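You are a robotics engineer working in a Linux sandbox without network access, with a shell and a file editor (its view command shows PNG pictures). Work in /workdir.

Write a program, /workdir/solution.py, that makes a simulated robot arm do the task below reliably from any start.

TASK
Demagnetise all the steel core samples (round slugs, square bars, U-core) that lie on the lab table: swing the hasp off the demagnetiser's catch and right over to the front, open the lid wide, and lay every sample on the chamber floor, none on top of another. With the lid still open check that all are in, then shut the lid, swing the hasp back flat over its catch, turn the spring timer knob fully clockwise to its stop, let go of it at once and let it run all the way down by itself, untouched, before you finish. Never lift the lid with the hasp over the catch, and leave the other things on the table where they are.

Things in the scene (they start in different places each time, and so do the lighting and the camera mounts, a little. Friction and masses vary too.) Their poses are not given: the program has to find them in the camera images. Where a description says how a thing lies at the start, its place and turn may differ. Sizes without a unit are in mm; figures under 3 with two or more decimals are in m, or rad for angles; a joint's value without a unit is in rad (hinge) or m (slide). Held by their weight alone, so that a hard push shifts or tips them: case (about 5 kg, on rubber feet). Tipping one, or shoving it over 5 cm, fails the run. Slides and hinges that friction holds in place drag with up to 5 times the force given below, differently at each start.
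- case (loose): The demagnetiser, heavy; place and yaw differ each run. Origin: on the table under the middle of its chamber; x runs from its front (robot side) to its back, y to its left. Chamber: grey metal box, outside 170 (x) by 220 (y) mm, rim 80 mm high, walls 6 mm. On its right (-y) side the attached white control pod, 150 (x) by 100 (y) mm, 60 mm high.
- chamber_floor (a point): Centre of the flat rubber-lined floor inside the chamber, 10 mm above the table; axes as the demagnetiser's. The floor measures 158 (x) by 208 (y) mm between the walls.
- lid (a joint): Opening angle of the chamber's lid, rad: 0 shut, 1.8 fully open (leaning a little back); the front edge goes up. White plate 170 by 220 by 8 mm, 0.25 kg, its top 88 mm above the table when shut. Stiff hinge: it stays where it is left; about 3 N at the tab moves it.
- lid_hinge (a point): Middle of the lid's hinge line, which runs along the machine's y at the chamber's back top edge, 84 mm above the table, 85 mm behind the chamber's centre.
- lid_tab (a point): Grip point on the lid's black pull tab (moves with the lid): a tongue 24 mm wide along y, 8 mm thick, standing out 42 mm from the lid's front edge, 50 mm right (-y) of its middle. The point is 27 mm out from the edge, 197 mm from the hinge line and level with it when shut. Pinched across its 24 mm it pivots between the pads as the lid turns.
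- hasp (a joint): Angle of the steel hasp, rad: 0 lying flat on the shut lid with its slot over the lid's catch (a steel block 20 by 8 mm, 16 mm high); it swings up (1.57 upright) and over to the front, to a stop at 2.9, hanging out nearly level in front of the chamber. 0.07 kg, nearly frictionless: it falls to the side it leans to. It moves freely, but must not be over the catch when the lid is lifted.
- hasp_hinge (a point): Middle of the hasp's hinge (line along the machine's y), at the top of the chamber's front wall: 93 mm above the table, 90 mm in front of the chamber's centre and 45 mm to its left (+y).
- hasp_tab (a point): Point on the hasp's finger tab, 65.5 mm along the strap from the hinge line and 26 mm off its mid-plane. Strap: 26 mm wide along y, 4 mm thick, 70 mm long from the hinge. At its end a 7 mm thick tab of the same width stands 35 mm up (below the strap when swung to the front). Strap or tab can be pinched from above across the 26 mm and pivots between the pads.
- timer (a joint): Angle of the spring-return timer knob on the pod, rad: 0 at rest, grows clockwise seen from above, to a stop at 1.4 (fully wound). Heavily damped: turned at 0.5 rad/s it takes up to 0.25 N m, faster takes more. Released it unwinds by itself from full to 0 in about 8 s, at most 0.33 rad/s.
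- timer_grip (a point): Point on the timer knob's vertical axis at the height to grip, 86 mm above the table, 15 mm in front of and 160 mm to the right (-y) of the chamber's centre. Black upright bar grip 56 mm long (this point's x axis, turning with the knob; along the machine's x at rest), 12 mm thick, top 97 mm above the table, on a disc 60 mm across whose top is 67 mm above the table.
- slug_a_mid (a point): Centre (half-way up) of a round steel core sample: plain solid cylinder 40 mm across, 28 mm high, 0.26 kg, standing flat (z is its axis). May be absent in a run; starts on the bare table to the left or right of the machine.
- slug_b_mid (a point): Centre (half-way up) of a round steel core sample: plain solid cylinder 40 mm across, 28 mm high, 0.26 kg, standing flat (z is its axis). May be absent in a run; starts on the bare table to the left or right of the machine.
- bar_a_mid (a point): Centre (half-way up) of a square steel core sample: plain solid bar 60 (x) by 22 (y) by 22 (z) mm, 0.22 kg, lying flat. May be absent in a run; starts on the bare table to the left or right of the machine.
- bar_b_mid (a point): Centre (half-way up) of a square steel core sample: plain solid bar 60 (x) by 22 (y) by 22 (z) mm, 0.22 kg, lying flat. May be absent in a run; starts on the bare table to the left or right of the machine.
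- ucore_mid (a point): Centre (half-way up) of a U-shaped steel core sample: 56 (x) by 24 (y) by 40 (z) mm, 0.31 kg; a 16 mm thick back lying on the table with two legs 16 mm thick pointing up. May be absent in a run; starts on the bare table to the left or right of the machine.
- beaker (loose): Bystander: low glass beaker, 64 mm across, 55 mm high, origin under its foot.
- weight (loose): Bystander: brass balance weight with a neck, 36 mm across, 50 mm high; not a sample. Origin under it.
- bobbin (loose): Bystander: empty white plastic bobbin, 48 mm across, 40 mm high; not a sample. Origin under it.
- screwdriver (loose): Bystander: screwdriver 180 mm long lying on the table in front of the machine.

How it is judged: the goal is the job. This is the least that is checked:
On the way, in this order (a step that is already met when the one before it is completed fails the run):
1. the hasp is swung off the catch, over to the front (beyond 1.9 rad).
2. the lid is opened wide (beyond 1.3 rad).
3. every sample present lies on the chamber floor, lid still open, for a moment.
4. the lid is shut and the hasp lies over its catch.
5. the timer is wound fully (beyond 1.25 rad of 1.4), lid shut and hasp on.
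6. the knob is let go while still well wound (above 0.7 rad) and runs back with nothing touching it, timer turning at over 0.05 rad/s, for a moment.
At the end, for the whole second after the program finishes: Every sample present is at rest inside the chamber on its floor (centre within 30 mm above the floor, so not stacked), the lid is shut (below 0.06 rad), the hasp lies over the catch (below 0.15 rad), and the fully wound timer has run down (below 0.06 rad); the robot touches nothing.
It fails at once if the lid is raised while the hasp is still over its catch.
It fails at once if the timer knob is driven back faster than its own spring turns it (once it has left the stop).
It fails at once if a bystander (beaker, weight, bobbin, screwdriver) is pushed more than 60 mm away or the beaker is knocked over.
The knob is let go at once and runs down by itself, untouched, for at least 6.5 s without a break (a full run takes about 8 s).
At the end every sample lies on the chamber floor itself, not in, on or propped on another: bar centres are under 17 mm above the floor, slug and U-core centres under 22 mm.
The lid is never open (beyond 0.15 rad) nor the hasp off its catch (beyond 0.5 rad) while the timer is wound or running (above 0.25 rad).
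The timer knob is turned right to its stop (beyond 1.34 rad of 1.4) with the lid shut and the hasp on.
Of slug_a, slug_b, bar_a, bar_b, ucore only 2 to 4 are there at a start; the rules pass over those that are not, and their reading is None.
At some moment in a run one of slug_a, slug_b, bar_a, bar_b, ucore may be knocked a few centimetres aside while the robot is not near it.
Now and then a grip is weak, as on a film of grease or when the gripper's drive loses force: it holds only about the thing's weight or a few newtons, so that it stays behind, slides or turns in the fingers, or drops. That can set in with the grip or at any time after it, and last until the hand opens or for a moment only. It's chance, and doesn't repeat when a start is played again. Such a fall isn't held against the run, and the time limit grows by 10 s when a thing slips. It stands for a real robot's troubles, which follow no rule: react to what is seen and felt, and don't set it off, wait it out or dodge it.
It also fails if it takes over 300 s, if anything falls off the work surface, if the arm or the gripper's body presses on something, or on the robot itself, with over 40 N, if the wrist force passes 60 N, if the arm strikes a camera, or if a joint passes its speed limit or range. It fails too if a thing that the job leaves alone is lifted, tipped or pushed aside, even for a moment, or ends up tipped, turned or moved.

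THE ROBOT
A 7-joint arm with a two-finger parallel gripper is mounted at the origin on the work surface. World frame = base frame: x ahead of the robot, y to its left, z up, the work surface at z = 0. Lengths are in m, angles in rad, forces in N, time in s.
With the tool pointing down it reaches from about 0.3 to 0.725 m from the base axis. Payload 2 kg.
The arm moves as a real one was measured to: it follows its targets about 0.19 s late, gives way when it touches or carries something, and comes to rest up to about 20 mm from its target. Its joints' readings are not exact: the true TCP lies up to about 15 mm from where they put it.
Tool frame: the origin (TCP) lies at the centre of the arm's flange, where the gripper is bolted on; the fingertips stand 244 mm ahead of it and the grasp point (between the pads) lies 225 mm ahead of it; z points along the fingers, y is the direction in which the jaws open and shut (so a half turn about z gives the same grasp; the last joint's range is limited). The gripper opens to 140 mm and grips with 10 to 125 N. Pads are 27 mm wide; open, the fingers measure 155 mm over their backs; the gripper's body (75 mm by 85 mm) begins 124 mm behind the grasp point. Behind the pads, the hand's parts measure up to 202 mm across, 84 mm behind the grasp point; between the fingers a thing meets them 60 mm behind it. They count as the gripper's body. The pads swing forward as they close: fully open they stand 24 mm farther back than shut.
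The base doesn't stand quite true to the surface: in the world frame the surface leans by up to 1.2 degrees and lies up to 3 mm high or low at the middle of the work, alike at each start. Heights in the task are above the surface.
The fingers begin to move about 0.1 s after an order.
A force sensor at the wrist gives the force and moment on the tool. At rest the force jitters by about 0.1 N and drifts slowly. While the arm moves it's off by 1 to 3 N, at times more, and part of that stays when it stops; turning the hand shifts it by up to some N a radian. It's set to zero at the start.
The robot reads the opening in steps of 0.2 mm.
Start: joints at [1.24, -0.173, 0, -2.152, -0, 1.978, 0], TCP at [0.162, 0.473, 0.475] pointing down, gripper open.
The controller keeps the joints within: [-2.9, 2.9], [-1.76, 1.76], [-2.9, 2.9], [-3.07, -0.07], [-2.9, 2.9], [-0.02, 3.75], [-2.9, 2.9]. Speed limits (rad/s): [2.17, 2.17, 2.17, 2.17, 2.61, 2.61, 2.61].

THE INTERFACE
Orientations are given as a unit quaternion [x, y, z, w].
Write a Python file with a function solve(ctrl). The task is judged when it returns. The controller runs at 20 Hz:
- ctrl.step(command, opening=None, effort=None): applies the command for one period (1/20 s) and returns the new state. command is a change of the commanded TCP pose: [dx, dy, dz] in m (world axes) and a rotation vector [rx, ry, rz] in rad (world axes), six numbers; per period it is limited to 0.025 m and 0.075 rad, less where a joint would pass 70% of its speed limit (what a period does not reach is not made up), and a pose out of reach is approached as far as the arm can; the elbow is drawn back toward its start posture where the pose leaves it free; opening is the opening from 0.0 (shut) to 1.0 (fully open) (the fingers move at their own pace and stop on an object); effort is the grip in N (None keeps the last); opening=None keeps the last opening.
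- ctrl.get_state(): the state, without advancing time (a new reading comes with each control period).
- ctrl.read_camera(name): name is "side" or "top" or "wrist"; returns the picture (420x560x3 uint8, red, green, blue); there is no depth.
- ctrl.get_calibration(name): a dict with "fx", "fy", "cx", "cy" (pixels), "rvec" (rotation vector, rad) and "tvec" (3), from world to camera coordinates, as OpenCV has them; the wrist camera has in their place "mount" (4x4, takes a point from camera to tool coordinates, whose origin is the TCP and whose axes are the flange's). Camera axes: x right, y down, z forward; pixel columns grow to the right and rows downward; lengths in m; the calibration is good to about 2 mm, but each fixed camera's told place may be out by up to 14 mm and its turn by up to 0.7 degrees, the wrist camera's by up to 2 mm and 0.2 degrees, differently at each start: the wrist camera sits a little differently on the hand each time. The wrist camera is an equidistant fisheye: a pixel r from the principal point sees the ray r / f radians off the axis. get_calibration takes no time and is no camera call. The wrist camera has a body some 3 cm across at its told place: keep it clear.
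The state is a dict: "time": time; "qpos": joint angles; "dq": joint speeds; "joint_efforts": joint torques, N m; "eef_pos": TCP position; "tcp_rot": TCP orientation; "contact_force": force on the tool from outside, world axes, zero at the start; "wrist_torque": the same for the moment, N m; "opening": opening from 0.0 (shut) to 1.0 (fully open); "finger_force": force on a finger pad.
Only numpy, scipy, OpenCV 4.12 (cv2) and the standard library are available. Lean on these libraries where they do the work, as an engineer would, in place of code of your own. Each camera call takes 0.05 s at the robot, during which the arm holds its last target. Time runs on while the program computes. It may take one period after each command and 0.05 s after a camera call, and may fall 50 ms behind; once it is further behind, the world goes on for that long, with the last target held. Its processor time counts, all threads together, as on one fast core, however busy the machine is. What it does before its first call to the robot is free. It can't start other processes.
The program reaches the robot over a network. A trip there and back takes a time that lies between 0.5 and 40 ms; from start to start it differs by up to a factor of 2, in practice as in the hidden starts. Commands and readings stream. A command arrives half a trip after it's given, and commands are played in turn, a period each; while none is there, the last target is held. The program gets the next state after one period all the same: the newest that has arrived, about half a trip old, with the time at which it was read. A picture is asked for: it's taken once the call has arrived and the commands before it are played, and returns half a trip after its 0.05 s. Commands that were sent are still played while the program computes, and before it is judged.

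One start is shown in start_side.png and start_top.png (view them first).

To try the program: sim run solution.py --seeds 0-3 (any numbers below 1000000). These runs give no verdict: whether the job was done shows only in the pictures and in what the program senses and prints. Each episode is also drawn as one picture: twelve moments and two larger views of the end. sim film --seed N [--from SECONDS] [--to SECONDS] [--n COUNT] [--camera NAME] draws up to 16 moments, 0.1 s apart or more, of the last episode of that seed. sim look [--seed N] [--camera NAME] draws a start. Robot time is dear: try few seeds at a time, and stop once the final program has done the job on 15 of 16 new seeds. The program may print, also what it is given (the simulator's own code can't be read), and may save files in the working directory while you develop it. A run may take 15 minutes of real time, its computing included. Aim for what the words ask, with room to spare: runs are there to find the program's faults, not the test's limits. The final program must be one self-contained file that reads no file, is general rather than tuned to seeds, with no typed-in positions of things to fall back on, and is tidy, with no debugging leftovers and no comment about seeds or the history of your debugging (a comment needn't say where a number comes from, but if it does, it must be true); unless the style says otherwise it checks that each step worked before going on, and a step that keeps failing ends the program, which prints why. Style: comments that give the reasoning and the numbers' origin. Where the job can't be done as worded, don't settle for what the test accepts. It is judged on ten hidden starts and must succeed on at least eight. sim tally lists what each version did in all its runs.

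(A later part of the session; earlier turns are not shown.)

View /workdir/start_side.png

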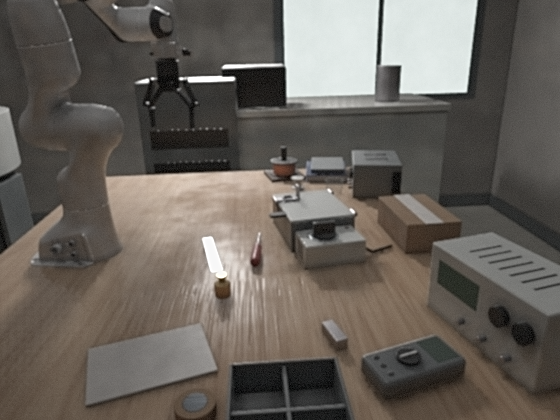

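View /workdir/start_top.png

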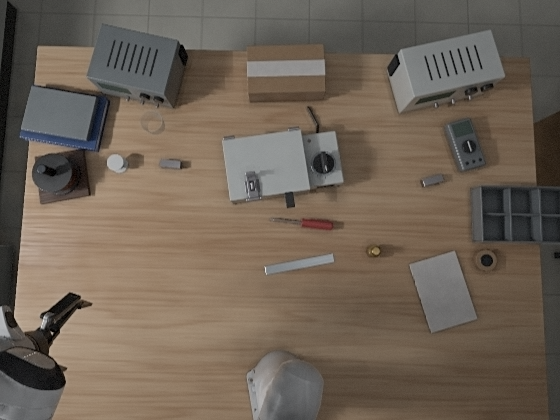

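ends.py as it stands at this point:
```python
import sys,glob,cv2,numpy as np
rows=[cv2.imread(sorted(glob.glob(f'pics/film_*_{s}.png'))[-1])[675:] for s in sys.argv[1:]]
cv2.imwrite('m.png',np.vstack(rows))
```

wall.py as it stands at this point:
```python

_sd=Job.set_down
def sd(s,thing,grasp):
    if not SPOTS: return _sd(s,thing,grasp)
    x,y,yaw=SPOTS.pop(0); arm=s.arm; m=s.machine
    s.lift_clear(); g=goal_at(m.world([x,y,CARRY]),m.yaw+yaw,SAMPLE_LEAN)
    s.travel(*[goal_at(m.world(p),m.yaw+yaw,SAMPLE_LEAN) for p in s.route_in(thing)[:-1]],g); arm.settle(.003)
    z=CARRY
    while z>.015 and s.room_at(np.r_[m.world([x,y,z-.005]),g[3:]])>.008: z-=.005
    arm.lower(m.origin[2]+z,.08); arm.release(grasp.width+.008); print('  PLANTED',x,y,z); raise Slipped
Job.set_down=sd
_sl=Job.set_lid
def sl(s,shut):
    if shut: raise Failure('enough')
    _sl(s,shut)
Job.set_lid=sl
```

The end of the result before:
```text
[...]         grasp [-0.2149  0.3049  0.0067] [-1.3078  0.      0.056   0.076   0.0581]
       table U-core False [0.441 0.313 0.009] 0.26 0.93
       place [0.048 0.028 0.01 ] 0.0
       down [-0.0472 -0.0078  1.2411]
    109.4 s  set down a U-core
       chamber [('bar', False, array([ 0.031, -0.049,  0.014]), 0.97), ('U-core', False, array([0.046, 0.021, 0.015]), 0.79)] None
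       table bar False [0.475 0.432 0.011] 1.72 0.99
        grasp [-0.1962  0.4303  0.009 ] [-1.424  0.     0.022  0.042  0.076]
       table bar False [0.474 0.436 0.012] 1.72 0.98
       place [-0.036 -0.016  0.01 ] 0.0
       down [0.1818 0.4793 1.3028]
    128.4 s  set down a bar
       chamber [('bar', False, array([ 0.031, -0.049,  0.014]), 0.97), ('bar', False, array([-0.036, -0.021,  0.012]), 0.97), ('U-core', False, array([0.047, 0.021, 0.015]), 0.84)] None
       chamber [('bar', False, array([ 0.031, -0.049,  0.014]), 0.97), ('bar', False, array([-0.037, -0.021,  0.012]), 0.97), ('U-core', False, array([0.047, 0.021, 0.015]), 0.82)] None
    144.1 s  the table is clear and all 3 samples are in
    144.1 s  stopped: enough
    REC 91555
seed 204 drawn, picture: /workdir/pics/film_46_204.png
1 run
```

```bash
cd /workdir && ls -t *.py | head -20; for f in $(ls -t *.py | head -20); do n=$(wc -l <$f); [ $n -gt 1400 ] && { echo "== $f"; tail -18 $f | cut -c1-220; }; done 2>/dev/null | grep -A19 "== r[0-9a-z_]*.py" | grep -v "^--" | tail -70
```

```text
r2.py
solution.py
run.py
all.py
wall.py
t22.py
t21.py
t20.py
ends.py
runi2.py
runi.py
t12.py
t14.py
t13.py
chv.py
t11.py
t10.py
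inject.py
t9.py
t8.py
    s.travel(*[goal_at(m.world(p),m.yaw+yaw,SAMPLE_LEAN) for p in s.route_in(thing)[:-1]],g); arm.settle(.003)
    z=CARRY
    while z>.015 and s.room_at(np.r_[m.world([x,y,z-.005]),g[3:]])>.008: z-=.005
    arm.lower(m.origin[2]+z,.08); arm.release(grasp.width+.008); print('  PLANTED',x,y,z); raise Slipped
Job.set_down=sd
_sl=Job.set_lid
def sl(s,shut):
    if shut: raise Failure('enough')
    _sl(s,shut)
Job.set_lid=sl
SPOTS=[(-0.122,-0.075,0.5),(0.02,0.143,-0.7)]
== solution.py
== run.py
_solve=solve
class _Rec:
    def __init__(s,c): s.c=c; s.D=dict(cal={n:c.get_calibration(n) for n in('top','side','wrist')},shots=[],log=[])
    def step(s,cmd,opening=None,effort=None):
        st=s.c.step(cmd,opening=opening,effort=effort)
        f=_sys._getframe(1); a=f.f_locals.get('self')
        s.D['log'].append((a.goal.copy(),a.trim.copy(),st,f.f_back.f_code.co_name,opening)); return st
    def get_state(s): return s.c.get_state()
    def get_calibration(s,n): return s.c.get_calibration(n)
    def read_camera(s,n):
        im=s.c.read_camera(n); s.D['shots'].append((n,im,s.c.get_state())); return im
def solve(ctrl):
    r=_Rec(ctrl)
    try: _solve(r)
    except Exception: print(_tb.format_exc())
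    tag='%d'%(abs(r.D['cal']['top']['tvec'][0])*1e7%1e5)
    print('REC',tag); _pk.dump(r.D,open('/workdir/d/r%s.pk'%tag,'wb'))
DEBUG=1;TOUCH=0
== all.py
== runi2.py
    def get_state(s): return s.c.get_state()
    def get_calibration(s,n): return s.c.get_calibration(n)
    def read_camera(s,n):
        im=s.c.read_camera(n); s.D['shots'].append((n,im,s.c.get_state())); return im
def solve(ctrl):
    r=_Rec(ctrl)
    try: _solve(r)
    except Exception: print(_tb.format_exc())
    tag='%d'%(abs(r.D['cal']['top']['tvec'][0])*1e7%1e5)
    print('REC',tag); _pk.dump(r.D,open('/workdir/d/r%s.pk'%tag,'wb'))
DEBUG=1;TOUCH=0
_pp=plan_place;_n={}
def plan_place(thing,grasp,machine,la,placed,entry):
    l,y,r=_pp(thing,grasp,machine,la,placed,entry);k=thing.shape.kind;_n[k]=_n.get(k,0)+1
    o=[p for p in placed if p.shape.kind=='slug']
    if o and (k,_n[k]) in (('U-core',1),('bar',1),('bar',2)):
        l.foot[:2]=o[0].foot[:2]+[-.010,0];print('  FORCED onto slug')
    return l,y,r
== runi.py
    def get_state(s): return s.c.get_state()
    def get_calibration(s,n): return s.c.get_calibration(n)
    def read_camera(s,n):
        im=s.c.read_camera(n); s.D['shots'].append((n,im,s.c.get_state())); return im
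def solve(ctrl):
    r=_Rec(ctrl)
    try: _solve(r)
    except Exception: print(_tb.format_exc())
    tag='%d'%(abs(r.D['cal']['top']['tvec'][0])*1e7%1e5)
    print('REC',tag); _pk.dump(r.D,open('/workdir/d/r%s.pk'%tag,'wb'))
DEBUG=1;TOUCH=0
_pp=plan_place;_n={}
def plan_place(thing,grasp,machine,la,placed,entry):
    l,y,r=_pp(thing,grasp,machine,la,placed,entry);k=thing.shape.kind;_n[k]=_n.get(k,0)+1
    o=[p for p in placed if p.shape.kind=='slug']
    if o and (k,_n[k]) in (('U-core',1),('bar',1),('bar',2)):
        l.foot[:2]=o[0].foot[:2]+[-.010,0];print('  FORCED onto slug')
    return l,y,r
```

```bash
cd /workdir && (cat run.py; sed "s/if not SPOTS:/if not SPOTS or thing.shape.kind!='U-core':/" wall.py; cat <<'E'
SPOTS=[(0.02,0.143,-0.75)]
_pp=plan_place;_n={}
def plan_place(thing,grasp,machine,la,placed,entry):
    l,y=_pp(thing,grasp,machine,la,placed,entry);k=thing.shape.kind;_n[k]=_n.get(k,0)+1
    o=[p for p in placed if p.shape.kind=='slug']
    if o and (k,_n[k]) in (('bar',1),('bar',2)):
        l.foot[:2]=o[0].foot[:2]+[-.010,0];print('  FORCED onto slug')
    return l,y
E
) > r2.py; sim run r2.py --seeds 202 | grep -v "^       *[-0-9]\.[0-9]* [-0-9]\.\|   knob [-0]\|no sample"
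```

```text
seed 202: ran (183.77 s, 9.35 s of it while the program computed)
  peaks (forces smoothed over 0.04 s; joint_speed as a share of its limit): {'wrist_N': 16.55, 'joint_speed': 0.61}
  printed:
      7.9 s  machine at [0.595 0.049 0.006], yaw 0.05
       hasp 0.10204828132703467 0.6909652265530188
     17.8 s  hasp is off, at the front
       lid True 1.71
     30.0 s  lid is at 1.71 rad
       chamber [] None
       table slug False [ 0.559 -0.305  0.002] 0.01 0.94
       table slug False [0.491 0.444 0.008] -0.0 0.97
       table bar False [0.49  0.27  0.007] 1.5 0.97
       table U-core False [0.43  0.228 0.006] 1.62 0.9
       table slug False [ 0.559 -0.304  0.006] -1.12 0.98
        grasp [-0.0537 -0.3506 -0.0053] [-0.     0.     0.04   0.06   0.078]
       table slug False [ 0.558 -0.303  0.008] -0.02 0.98
       place [0.048 0.036 0.01 ] 0.0
       down [-0.0139 -0.2735  0.7395]
     52.1 s  set down a slug
       chamber [('slug', False, array([0.045, 0.03 , 0.014]), 0.96)] None
       table slug False [0.478 0.498 0.011] -0.01 0.98
        grasp [-0.0969  0.4546  0.0058] [0.2618 0.     0.04   0.06   0.0281]
       table slug False [0.476 0.5   0.012] 0.45 0.98
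       place [ 0.044 -0.036  0.01 ] 0.0
       down [-0.2036  0.0585 -0.2878]
     70.9 s  set down a slug
       chamber [('slug', False, array([ 0.039, -0.041,  0.015]), 0.96), ('slug', False, array([0.046, 0.03 , 0.014]), 0.96)] None
       table bar False [0.43  0.224 0.01 ] 1.61 0.93
       table bar False [0.49  0.269 0.006] 1.5 0.97
        grasp [-0.095   0.2247  0.0036] [-1.6402  0.      0.022   0.042   0.0193]
       table bar False [0.489 0.272 0.011] 1.51 0.98
      FORCED onto slug
       place [ 0.029 -0.041  0.009] 0.0
       down [ 4.3775 -0.4175 29.1745]
     88.2 s  felt something above the floor; looking again
       SHIFT [0.0008 0.0024 0.    ]
       chamber [('slug', False, array([ 0.039, -0.041,  0.014]), 0.95), ('slug', False, array([0.045, 0.03 , 0.013]), 0.96)] None
      FORCED onto slug
       place [ 0.029 -0.038  0.009] 0.0
       down [ 3.8746 -0.7316 29.2331]
     95.9 s  set down a bar
       SHIFT [-0.0009 -0.0024  0.    ]
       chamber [('slug', False, array([0.046, 0.03 , 0.014]), 0.96), ('bar', False, array([ 0.036, -0.046,  0.022]), 0.68)] None
       table U-core False [0.431 0.227 0.007] 1.63 0.95
        grasp [-0.1564  0.1855  0.0036] [0.062  0.     0.056  0.076  0.0467]
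       table U-core False [0.431 0.229 0.005] 1.62 0.92
      PLANTED 0.02 0.143 0.08499999999999996
    110.4 s  the U-core slipped out at 0.02, 0.14, 0.08 from the machine
       chamber [('slug', False, array([0.046, 0.03 , 0.014]), 0.96), ('U-core', True, array([ 0.033, -0.043,  0.02 ]), 0.72)] None
       table U-core False [0.602 0.19  0.008] 0.87 0.94
        grasp [0.0138 0.1404 0.0003] [-0.7025  0.      0.056   0.068  -0.0185]
       table U-core False [0.603 0.191 0.007] 0.83 0.91
       chamber [('slug', False, array([0.046, 0.03 , 0.014]), 0.97), ('U-core', True, array([ 0.033, -0.043,  0.019]), 0.68)] None
    129.6 s  a sample may not be lying flat on the floor; drawing it aside
        drag [ 1.1 -1.3  5.3]
        drag [ 0.7 -0.5  5.1]
        drag [0.7 0.2 4.4]
        drag [ 0.1  0.2 -0.4]
        drag [ 0.9 -0.5 -0. ]
       chamber [('slug', False, array([ 0.039, -0.041,  0.015]), 0.95), ('slug', False, array([0.046, 0.031, 0.014]), 0.93), ('bar', False, array([ 0.018, -0.002,  0.011]), 0.92)] None
       table U-core False [0.603 0.19  0.008] 0.89 0.93
        grasp [0.0137 0.1406 0.0009] [-0.6793  0.      0.056   0.068  -0.0191]
    141.0 s  no room to grip the U-core; sliding it into the open
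        draw [0.   0.05 0.  ] [ 0.6027  0.1899  0.0465 -1.5229  0.25  ] 0.019356737529737225
        drag [-0.9 -0.5  6. ]
        drag [-0.1 -2.9  4.8]
        drag [ 0.2 -2.8  5. ]
        drag [ 0.6 -2.4  4.6]
       table U-core False [0.608 0.237 0.007] 0.42 0.97
        grasp [0.0211 0.1871 0.001 ] [-1.1568  0.      0.056   0.076   0.0376]
       table U-core False [0.607 0.239 0.01 ] 0.42 0.92
       place [-0.044 -0.028  0.01 ] 0.0
       down [ 0.013  -0.0937  0.4917]
    165.0 s  set down a U-core
       chamber [('slug', False, array([ 0.04 , -0.041,  0.015]), 0.95), ('slug', False, array([0.046, 0.031, 0.014]), 0.93), ('bar', False, array([ 0.018, -0.002,  0.011]), 0.92), ('U-core', False, array([-0.048, -0.032,  0.018]), 0.78)] None
       chamber [('slug', False, array([ 0.039, -0.041,  0.015]), 0.96), ('slug', False, array([0.045, 0.031, 0.013]), 0.94), ('bar', False, array([ 0.018, -0.002,  0.011]), 0.92), ('U-core', False, array([-0.048, -0.032,  0.017]), 0.78)] None
    182.1 s  the table is clear and all 4 samples are in
    182.1 s  stopped: enough
    REC 2099
seed 202 drawn, picture: /workdir/pics/film_47_202.png
1 run
```

```bash
cd /workdir && awk 'length>100{print FILENAME": "FNR}' solution.py; grep -n "DEBUG\|TOUCH\|seed\|approach" solution.py; python3 - <<'E'
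import re,ast
s=open('solution.py').read();t=ast.parse(s)
names=[n.name for n in ast.walk(t) if isinstance(n,(ast.FunctionDef,ast.ClassDef))]+[n.id for n in ast.walk(t) if isinstance(n,ast.Name) and isinstance(n.ctx,ast.Store)]
print({n for n in names if len(re.findall(r'\b'+n+r'\b',s))<2})
E
md5sum solution.py; sim run solution.py --seeds 300-303; python3 ends.py 300 301 302 303
```

View /workdir/m.png

```text
set()
8223e4ff06cca6e46272adb12259d2e4  solution.py
seed 300: ran (167.27 s, 2.93 s of it while the program computed)
  peaks (forces smoothed over 0.04 s; joint_speed as a share of its limit): {'wrist_N': 16.04, 'joint_speed': 0.54}
  printed:
      7.7 s  machine at [0.579 0.061 0.007], yaw -0.11
     18.1 s  hasp is off, at the front
     30.1 s  lid is at 1.69 rad
     55.4 s  set down a U-core
     73.5 s  set down a bar
     91.7 s  set down a bar
    107.8 s  set down a slug
    122.8 s  the table is clear and all 4 samples are in
    136.5 s  lid is at 0.00 rad
    147.3 s  hasp is over its catch
    166.0 s  timer was wound to its stop and has run down
seed 301: ran (168.76 s, 3.23 s of it while the program computed)
  peaks (forces smoothed over 0.04 s; joint_speed as a share of its limit): {'wrist_N': 19.86, 'joint_speed': 0.61}
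  printed:
      8.2 s  machine at [ 0.545 -0.096  0.005], yaw 0.13
     18.0 s  hasp is off, at the front
     30.1 s  lid is at 1.71 rad
     50.2 s  set down a slug
     69.2 s  set down a bar
     86.4 s  set down a slug
    106.4 s  set down a bar
    123.5 s  the table is clear and all 4 samples are in
    137.6 s  lid is at 0.00 rad
    148.2 s  hasp is over its catch
    167.4 s  timer was wound to its stop and has run down
seed 302: ran (169.05 s, 3.49 s of it while the program computed)
  peaks (forces smoothed over 0.04 s; joint_speed as a share of its limit): {'wrist_N': 14.8, 'joint_speed': 0.59}
  printed:
      8.0 s  machine at [0.629 0.001 0.007], yaw -0.00
     18.0 s  hasp is off, at the front
     30.4 s  lid is at 1.71 rad
     52.6 s  set down a bar
     72.7 s  set down a bar
     91.2 s  set down a slug
    108.4 s  set down a U-core
    124.0 s  the table is clear and all 4 samples are in
    137.8 s  lid is at 0.00 rad
    148.4 s  hasp is over its catch
    167.7 s  timer was wound to its stop and has run down
seed 303: ran (169.12 s, 4.12 s of it while the program computed)
  peaks (forces smoothed over 0.04 s; joint_speed as a share of its limit): {'wrist_N': 17.8, 'joint_speed': 0.52}
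  printed:
      8.1 s  machine at [ 0.567 -0.033  0.006], yaw -0.10
     17.9 s  hasp is off, at the front
     30.1 s  lid is at 1.69 rad
     55.0 s  set down a slug
     73.1 s  set down a U-core
     90.6 s  set down a bar
    109.2 s  set down a bar
    125.0 s  the table is clear and all 4 samples are in
    138.9 s  lid is at 0.00 rad
    149.2 s  hasp is over its catch
    167.8 s  timer was wound to its stop and has run down
seed 300 drawn, picture: /workdir/pics/film_51_300.png
seed 301 drawn, picture: /workdir/pics/film_51_301.png
seed 302 drawn, picture: /workdir/pics/film_51_302.png
seed 303 drawn, picture: /workdir/pics/film_51_303.png
4 run
```

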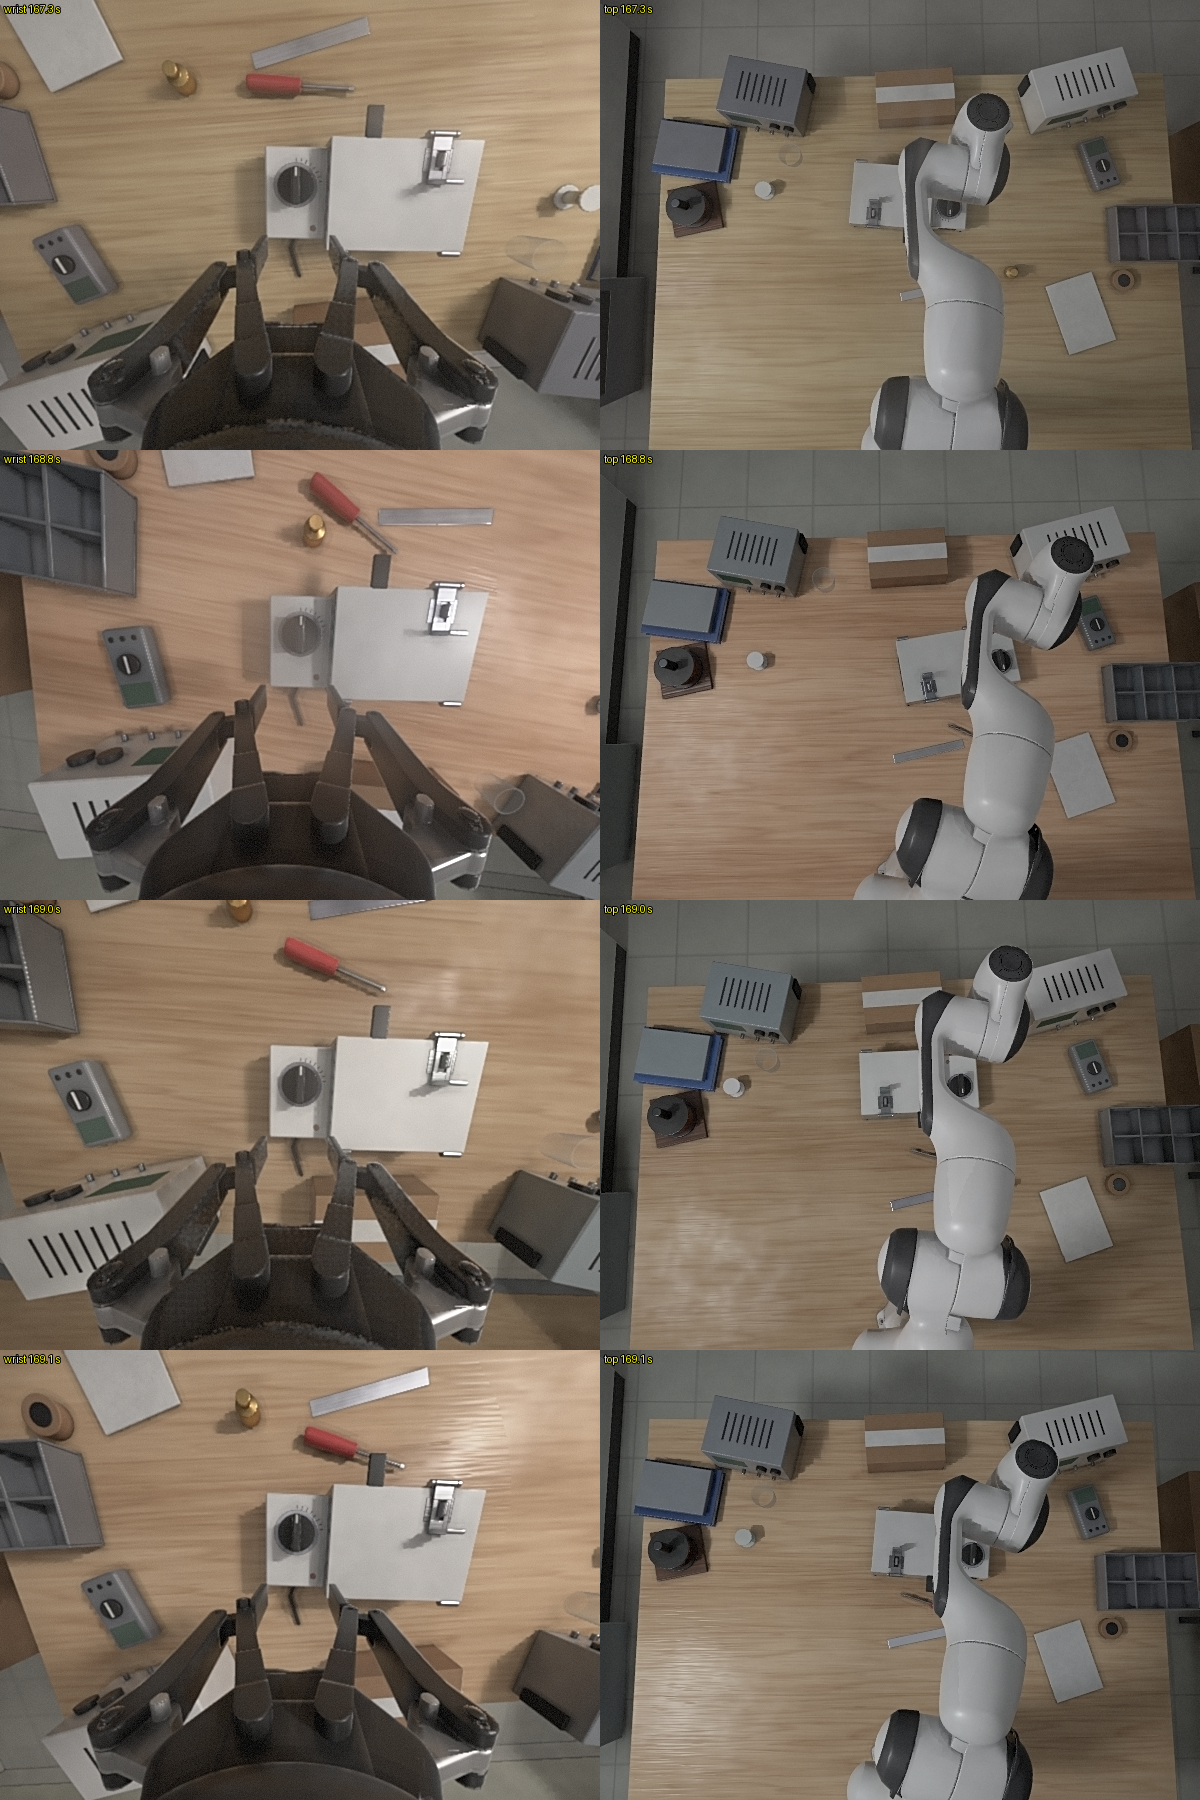

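```bash
cd /workdir && sim run solution.py --seeds 304-307 | tee log2.txt; cat > chk.py <<'E'
import sys,subprocess,cv2,numpy as np
def film(s,a,b,n,c):
    o=subprocess.run(f'sim film --seed {s} --from {a} --to {b} --n {n} --camera {c}',shell=True,capture_output=True,text=True).stdout
    return cv2.imread(o.split()[-1])
rows=[]
for a in sys.argv[1:]:
    s,tc,te=a.split(':');tc=float(tc)
    t=film(s,0,te,2,'top');w=film(s,tc-.3,tc-.2,2,'wrist')
    h,W=t.shape[:2];w=w[:,:W//2];H=w.shape[0];c=w[int(H*.22):int(H*.62),int(W/2*.3):int(W/2*.7)]
    rows.append(np.hstack([t,cv2.resize(c,(h*4//3,h))]))
cv2.imwrite('m.png',np.vstack(rows))
E
python3 chk.py 300:122.8:167 301:123.5:168 302:124:169 303:125:169
```

View /workdir/m.png

```text
seed 304: ran (168.18 s, 4.16 s of it while the program computed)
  peaks (forces smoothed over 0.04 s; joint_speed as a share of its limit): {'wrist_N': 15.4, 'joint_speed': 0.59}
  printed:
      7.7 s  machine at [0.608 0.105 0.007], yaw 0.02
     17.7 s  hasp is off, at the front
     30.0 s  lid is at 1.71 rad
     52.5 s  set down a slug
     71.2 s  set down a slug
     89.7 s  set down a bar
    106.7 s  set down a U-core
    122.9 s  the table is clear and all 4 samples are in
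    136.8 s  lid is at 0.00 rad
    148.1 s  hasp is over its catch
    166.9 s  timer was wound to its stop and has run down
seed 305: ran (192.21 s, 4.04 s of it while the program computed)
  peaks (forces smoothed over 0.04 s; joint_speed as a share of its limit): {'wrist_N': 18.36, 'joint_speed': 0.53}
  printed:
      8.1 s  machine at [ 0.576 -0.007  0.005], yaw -0.00
     17.9 s  hasp is off, at the front
     30.1 s  lid is at 1.71 rad
     51.8 s  set down a U-core
     71.5 s  set down a slug
     91.0 s  set down a bar
    107.9 s  no room to grip the bar; sliding it into the open
    131.9 s  set down a bar
    147.0 s  the table is clear and all 4 samples are in
    161.2 s  lid is at 0.00 rad
    171.9 s  hasp is over its catch
    190.9 s  timer was wound to its stop and has run down
seed 306: ran (169.62 s, 3.53 s of it while the program computed)
  peaks (forces smoothed over 0.04 s; joint_speed as a share of its limit): {'wrist_N': 15.97, 'joint_speed': 0.54}
  printed:
      8.3 s  machine at [ 0.616 -0.092  0.006], yaw 0.11
     18.2 s  hasp is off, at the front
     30.2 s  lid is at 1.71 rad
     50.9 s  set down a bar
     71.5 s  set down a bar
     89.8 s  set down a slug
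    107.4 s  set down a U-core
    123.3 s  the table is clear and all 4 samples are in
    138.5 s  lid is at 0.00 rad
    149.0 s  hasp is over its catch
    168.3 s  timer was wound to its stop and has run down
seed 307: ran (150.83 s, 3.84 s of it while the program computed)
  peaks (forces smoothed over 0.04 s; joint_speed as a share of its limit): {'wrist_N': 16.61, 'joint_speed': 0.55}
  printed:
      8.0 s  machine at [0.603 0.06  0.007], yaw 0.13
     17.9 s  hasp is off, at the front
     30.1 s  lid is at 1.71 rad
     53.8 s  set down a slug
     72.1 s  set down a bar
     89.7 s  set down a bar
    105.6 s  the table is clear and all 3 samples are in
    119.6 s  lid is at 0.00 rad
    130.1 s  hasp is over its catch
    149.5 s  timer was wound to its stop and has run down
seed 304 drawn, picture: /workdir/pics/film_55_304.png
seed 305 drawn, picture: /workdir/pics/film_55_305.png
seed 306 drawn, picture: /workdir/pics/film_55_306.png
seed 307 drawn, picture: /workdir/pics/film_55_307.png
4 run
```

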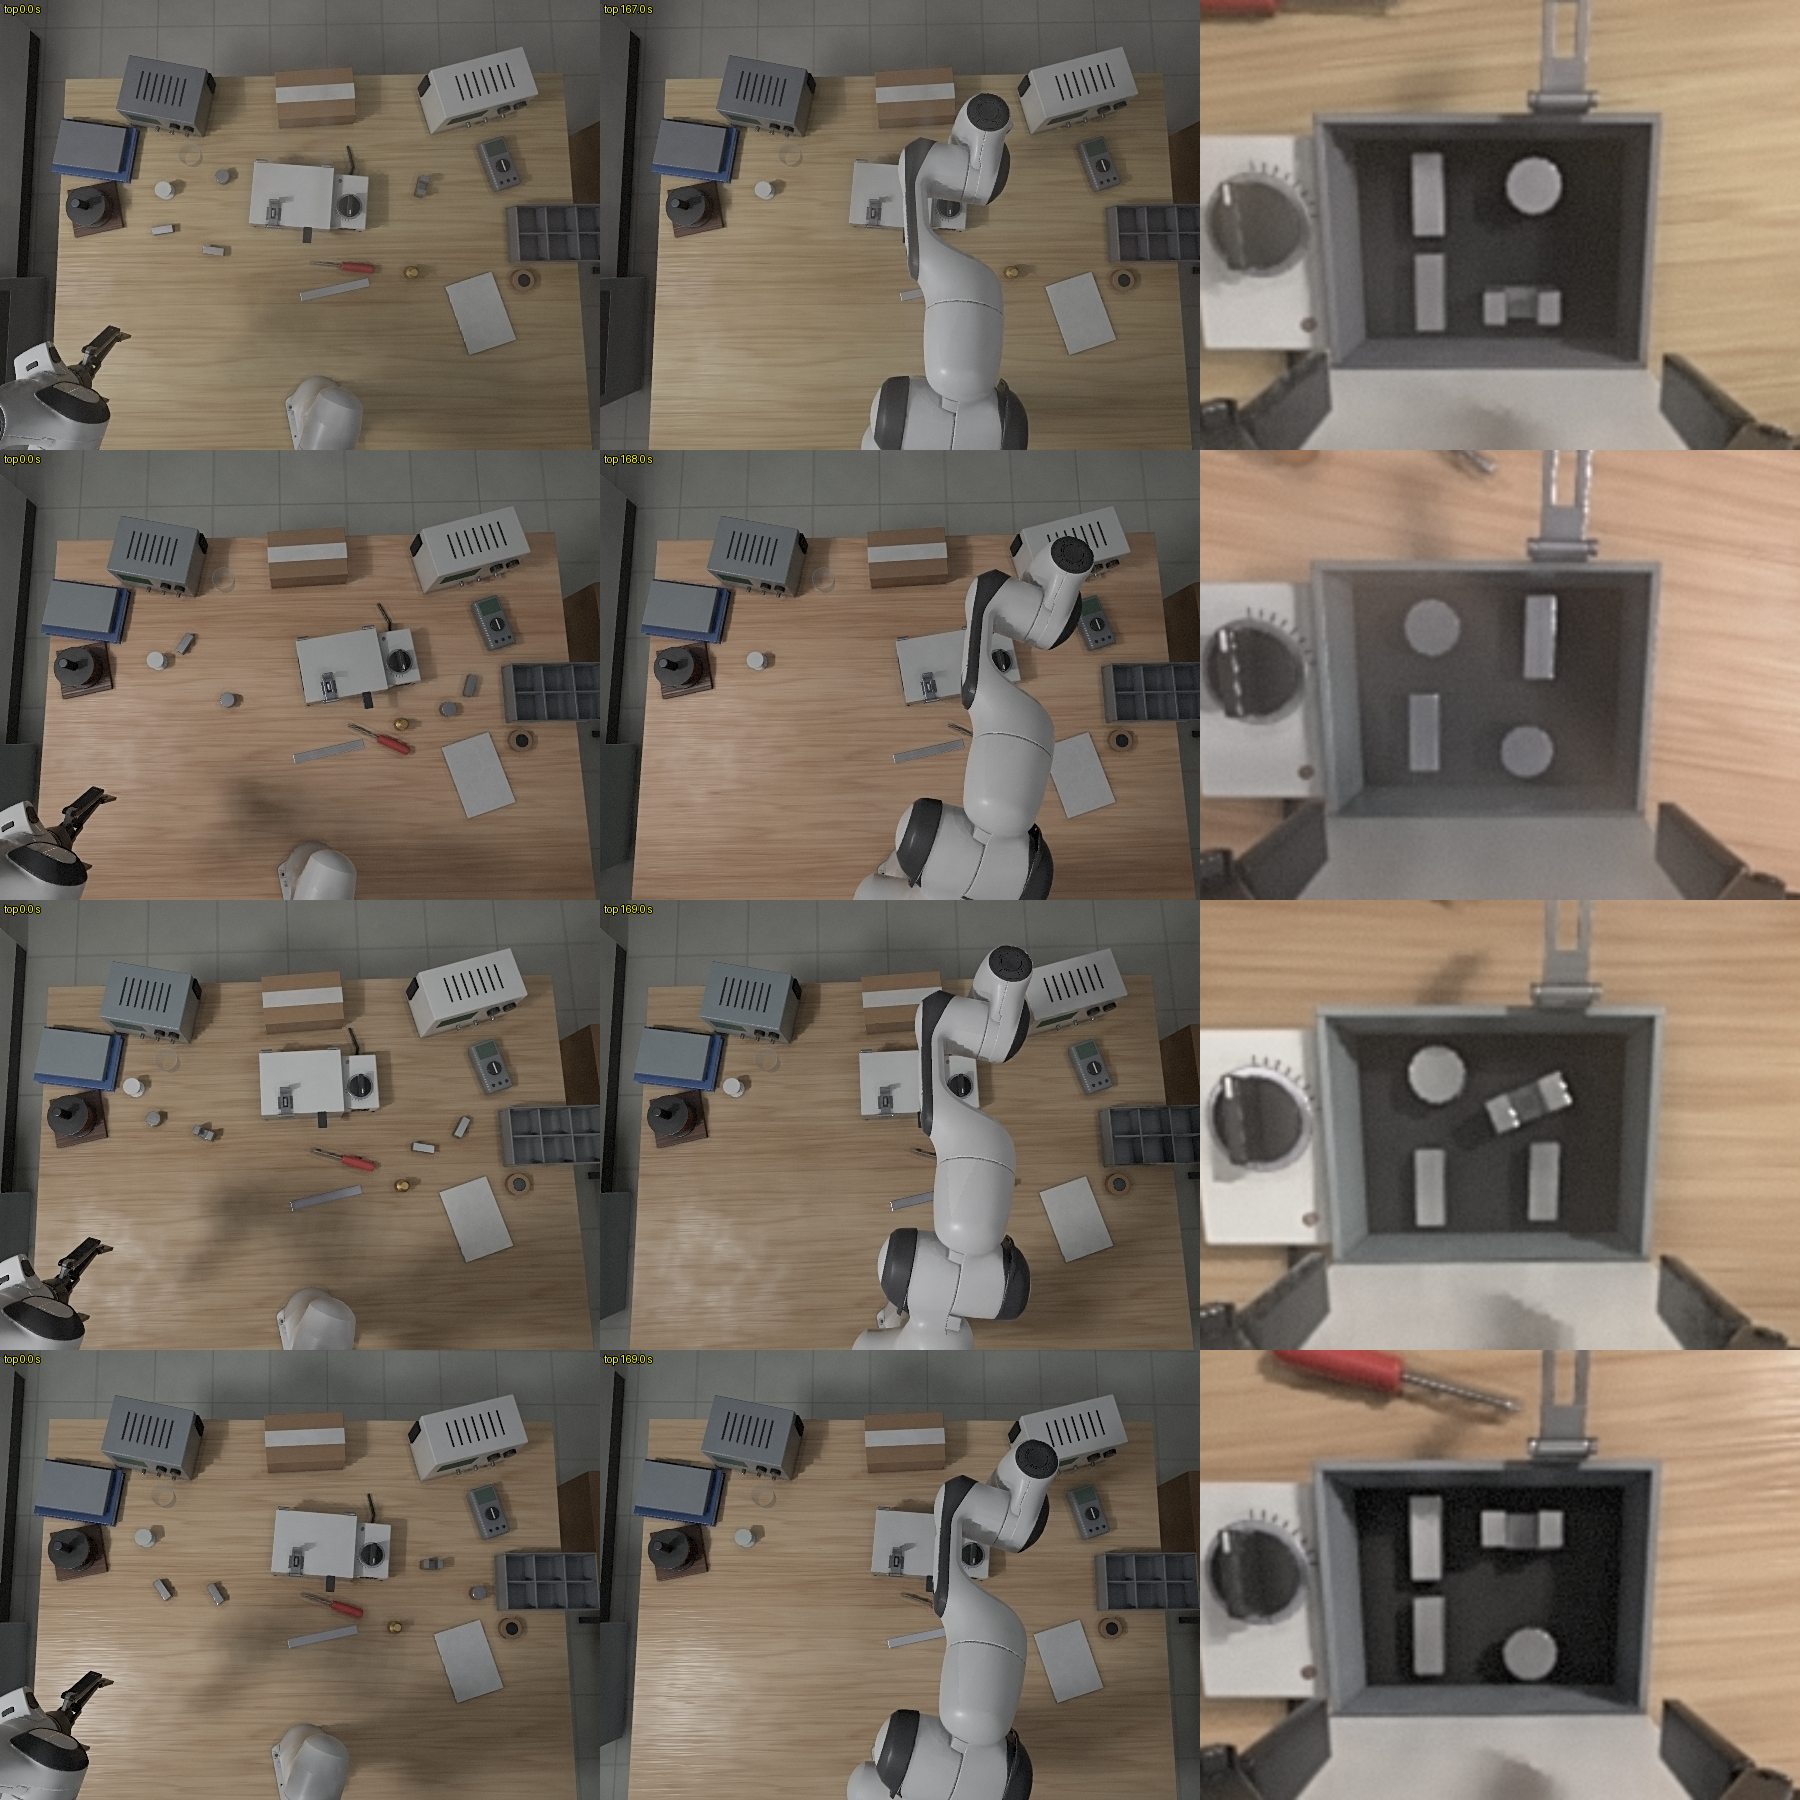

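```bash
cd /workdir && python3 chk.py 304:122.9:168 305:147:192 306:123.3:169 307:105.6:150; cp m.png m2.png; python3 ends.py 304 305 306 307; python3 -c "
import cv2,numpy as np
e=cv2.imread('m.png')[:,:600];cv2.imwrite('m2.png',np.hstack([cv2.imread('m2.png'),e]))"; sim film --seed 305 --from 106 --to 124 --n 12 --camera wrist | tail -1 | awk '{print $NF}' | xargs -I{} cp {} m3.png; sim run solution.py --seeds 308-311
```

View /workdir/m2.png

View /workdir/m3.png

```text
seed 308: ran (167.81 s, 4.14 s of it while the program computed)
  peaks (forces smoothed over 0.04 s; joint_speed as a share of its limit): {'wrist_N': 14.0, 'joint_speed': 0.62}
  printed:
      7.7 s  machine at [0.633 0.083 0.008], yaw -0.02
     17.7 s  hasp is off, at the front
     30.2 s  lid is at 1.69 rad
     53.0 s  set down a slug
     71.0 s  set down a U-core
     89.5 s  set down a bar
    107.1 s  set down a slug
    123.1 s  the table is clear and all 4 samples are in
    137.0 s  lid is at 0.00 rad
    147.5 s  hasp is over its catch
    166.5 s  timer was wound to its stop and has run down
seed 309: ran (169.99 s, 3.39 s of it while the program computed)
  peaks (forces smoothed over 0.04 s; joint_speed as a share of its limit): {'wrist_N': 18.86, 'joint_speed': 0.57}
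  printed:
      8.1 s  machine at [0.609 0.008 0.006], yaw 0.02
     17.9 s  hasp is off, at the front
     30.2 s  lid is at 1.71 rad
     51.0 s  set down a slug
     70.6 s  set down a slug
     90.7 s  set down a bar
    108.3 s  set down a U-core
    123.9 s  the table is clear and all 4 samples are in
    137.8 s  lid is at 0.00 rad
    149.4 s  hasp is over its catch
    168.7 s  timer was wound to its stop and has run down
seed 310: ran (152.6 s, 4.47 s of it while the program computed)
  peaks (forces smoothed over 0.04 s; joint_speed as a share of its limit): {'wrist_N': 19.71, 'joint_speed': 0.51}
  printed:
      7.9 s  machine at [0.552 0.019 0.006], yaw 0.04
     17.7 s  hasp is off, at the front
     30.0 s  lid is at 1.71 rad
     54.2 s  set down a slug
     72.8 s  set down a bar
     91.0 s  set down a U-core
    108.3 s  the table is clear and all 3 samples are in
    121.9 s  lid is at 0.00 rad
    132.4 s  hasp is over its catch
    151.3 s  timer was wound to its stop and has run down
seed 311: ran (135.86 s, 2.64 s of it while the program computed)
  peaks (forces smoothed over 0.04 s; joint_speed as a share of its limit): {'wrist_N': 18.92, 'joint_speed': 0.55}
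  printed:
      7.6 s  machine at [0.575 0.106 0.006], yaw 0.05
     17.4 s  hasp is off, at the front
     29.6 s  lid is at 1.71 rad
     55.4 s  set down a slug
     74.0 s  set down a slug
     89.5 s  the table is clear and all 2 samples are in
    103.6 s  lid is at 0.00 rad
    114.8 s  hasp is over its catch
    134.5 s  timer was wound to its stop and has run down
seed 308 drawn, picture: /workdir/pics/film_59_308.png
seed 309 drawn, picture: /workdir/pics/film_59_309.png
seed 310 drawn, picture: /workdir/pics/film_59_310.png
seed 311 drawn, picture: /workdir/pics/film_59_311.png
4 run
```

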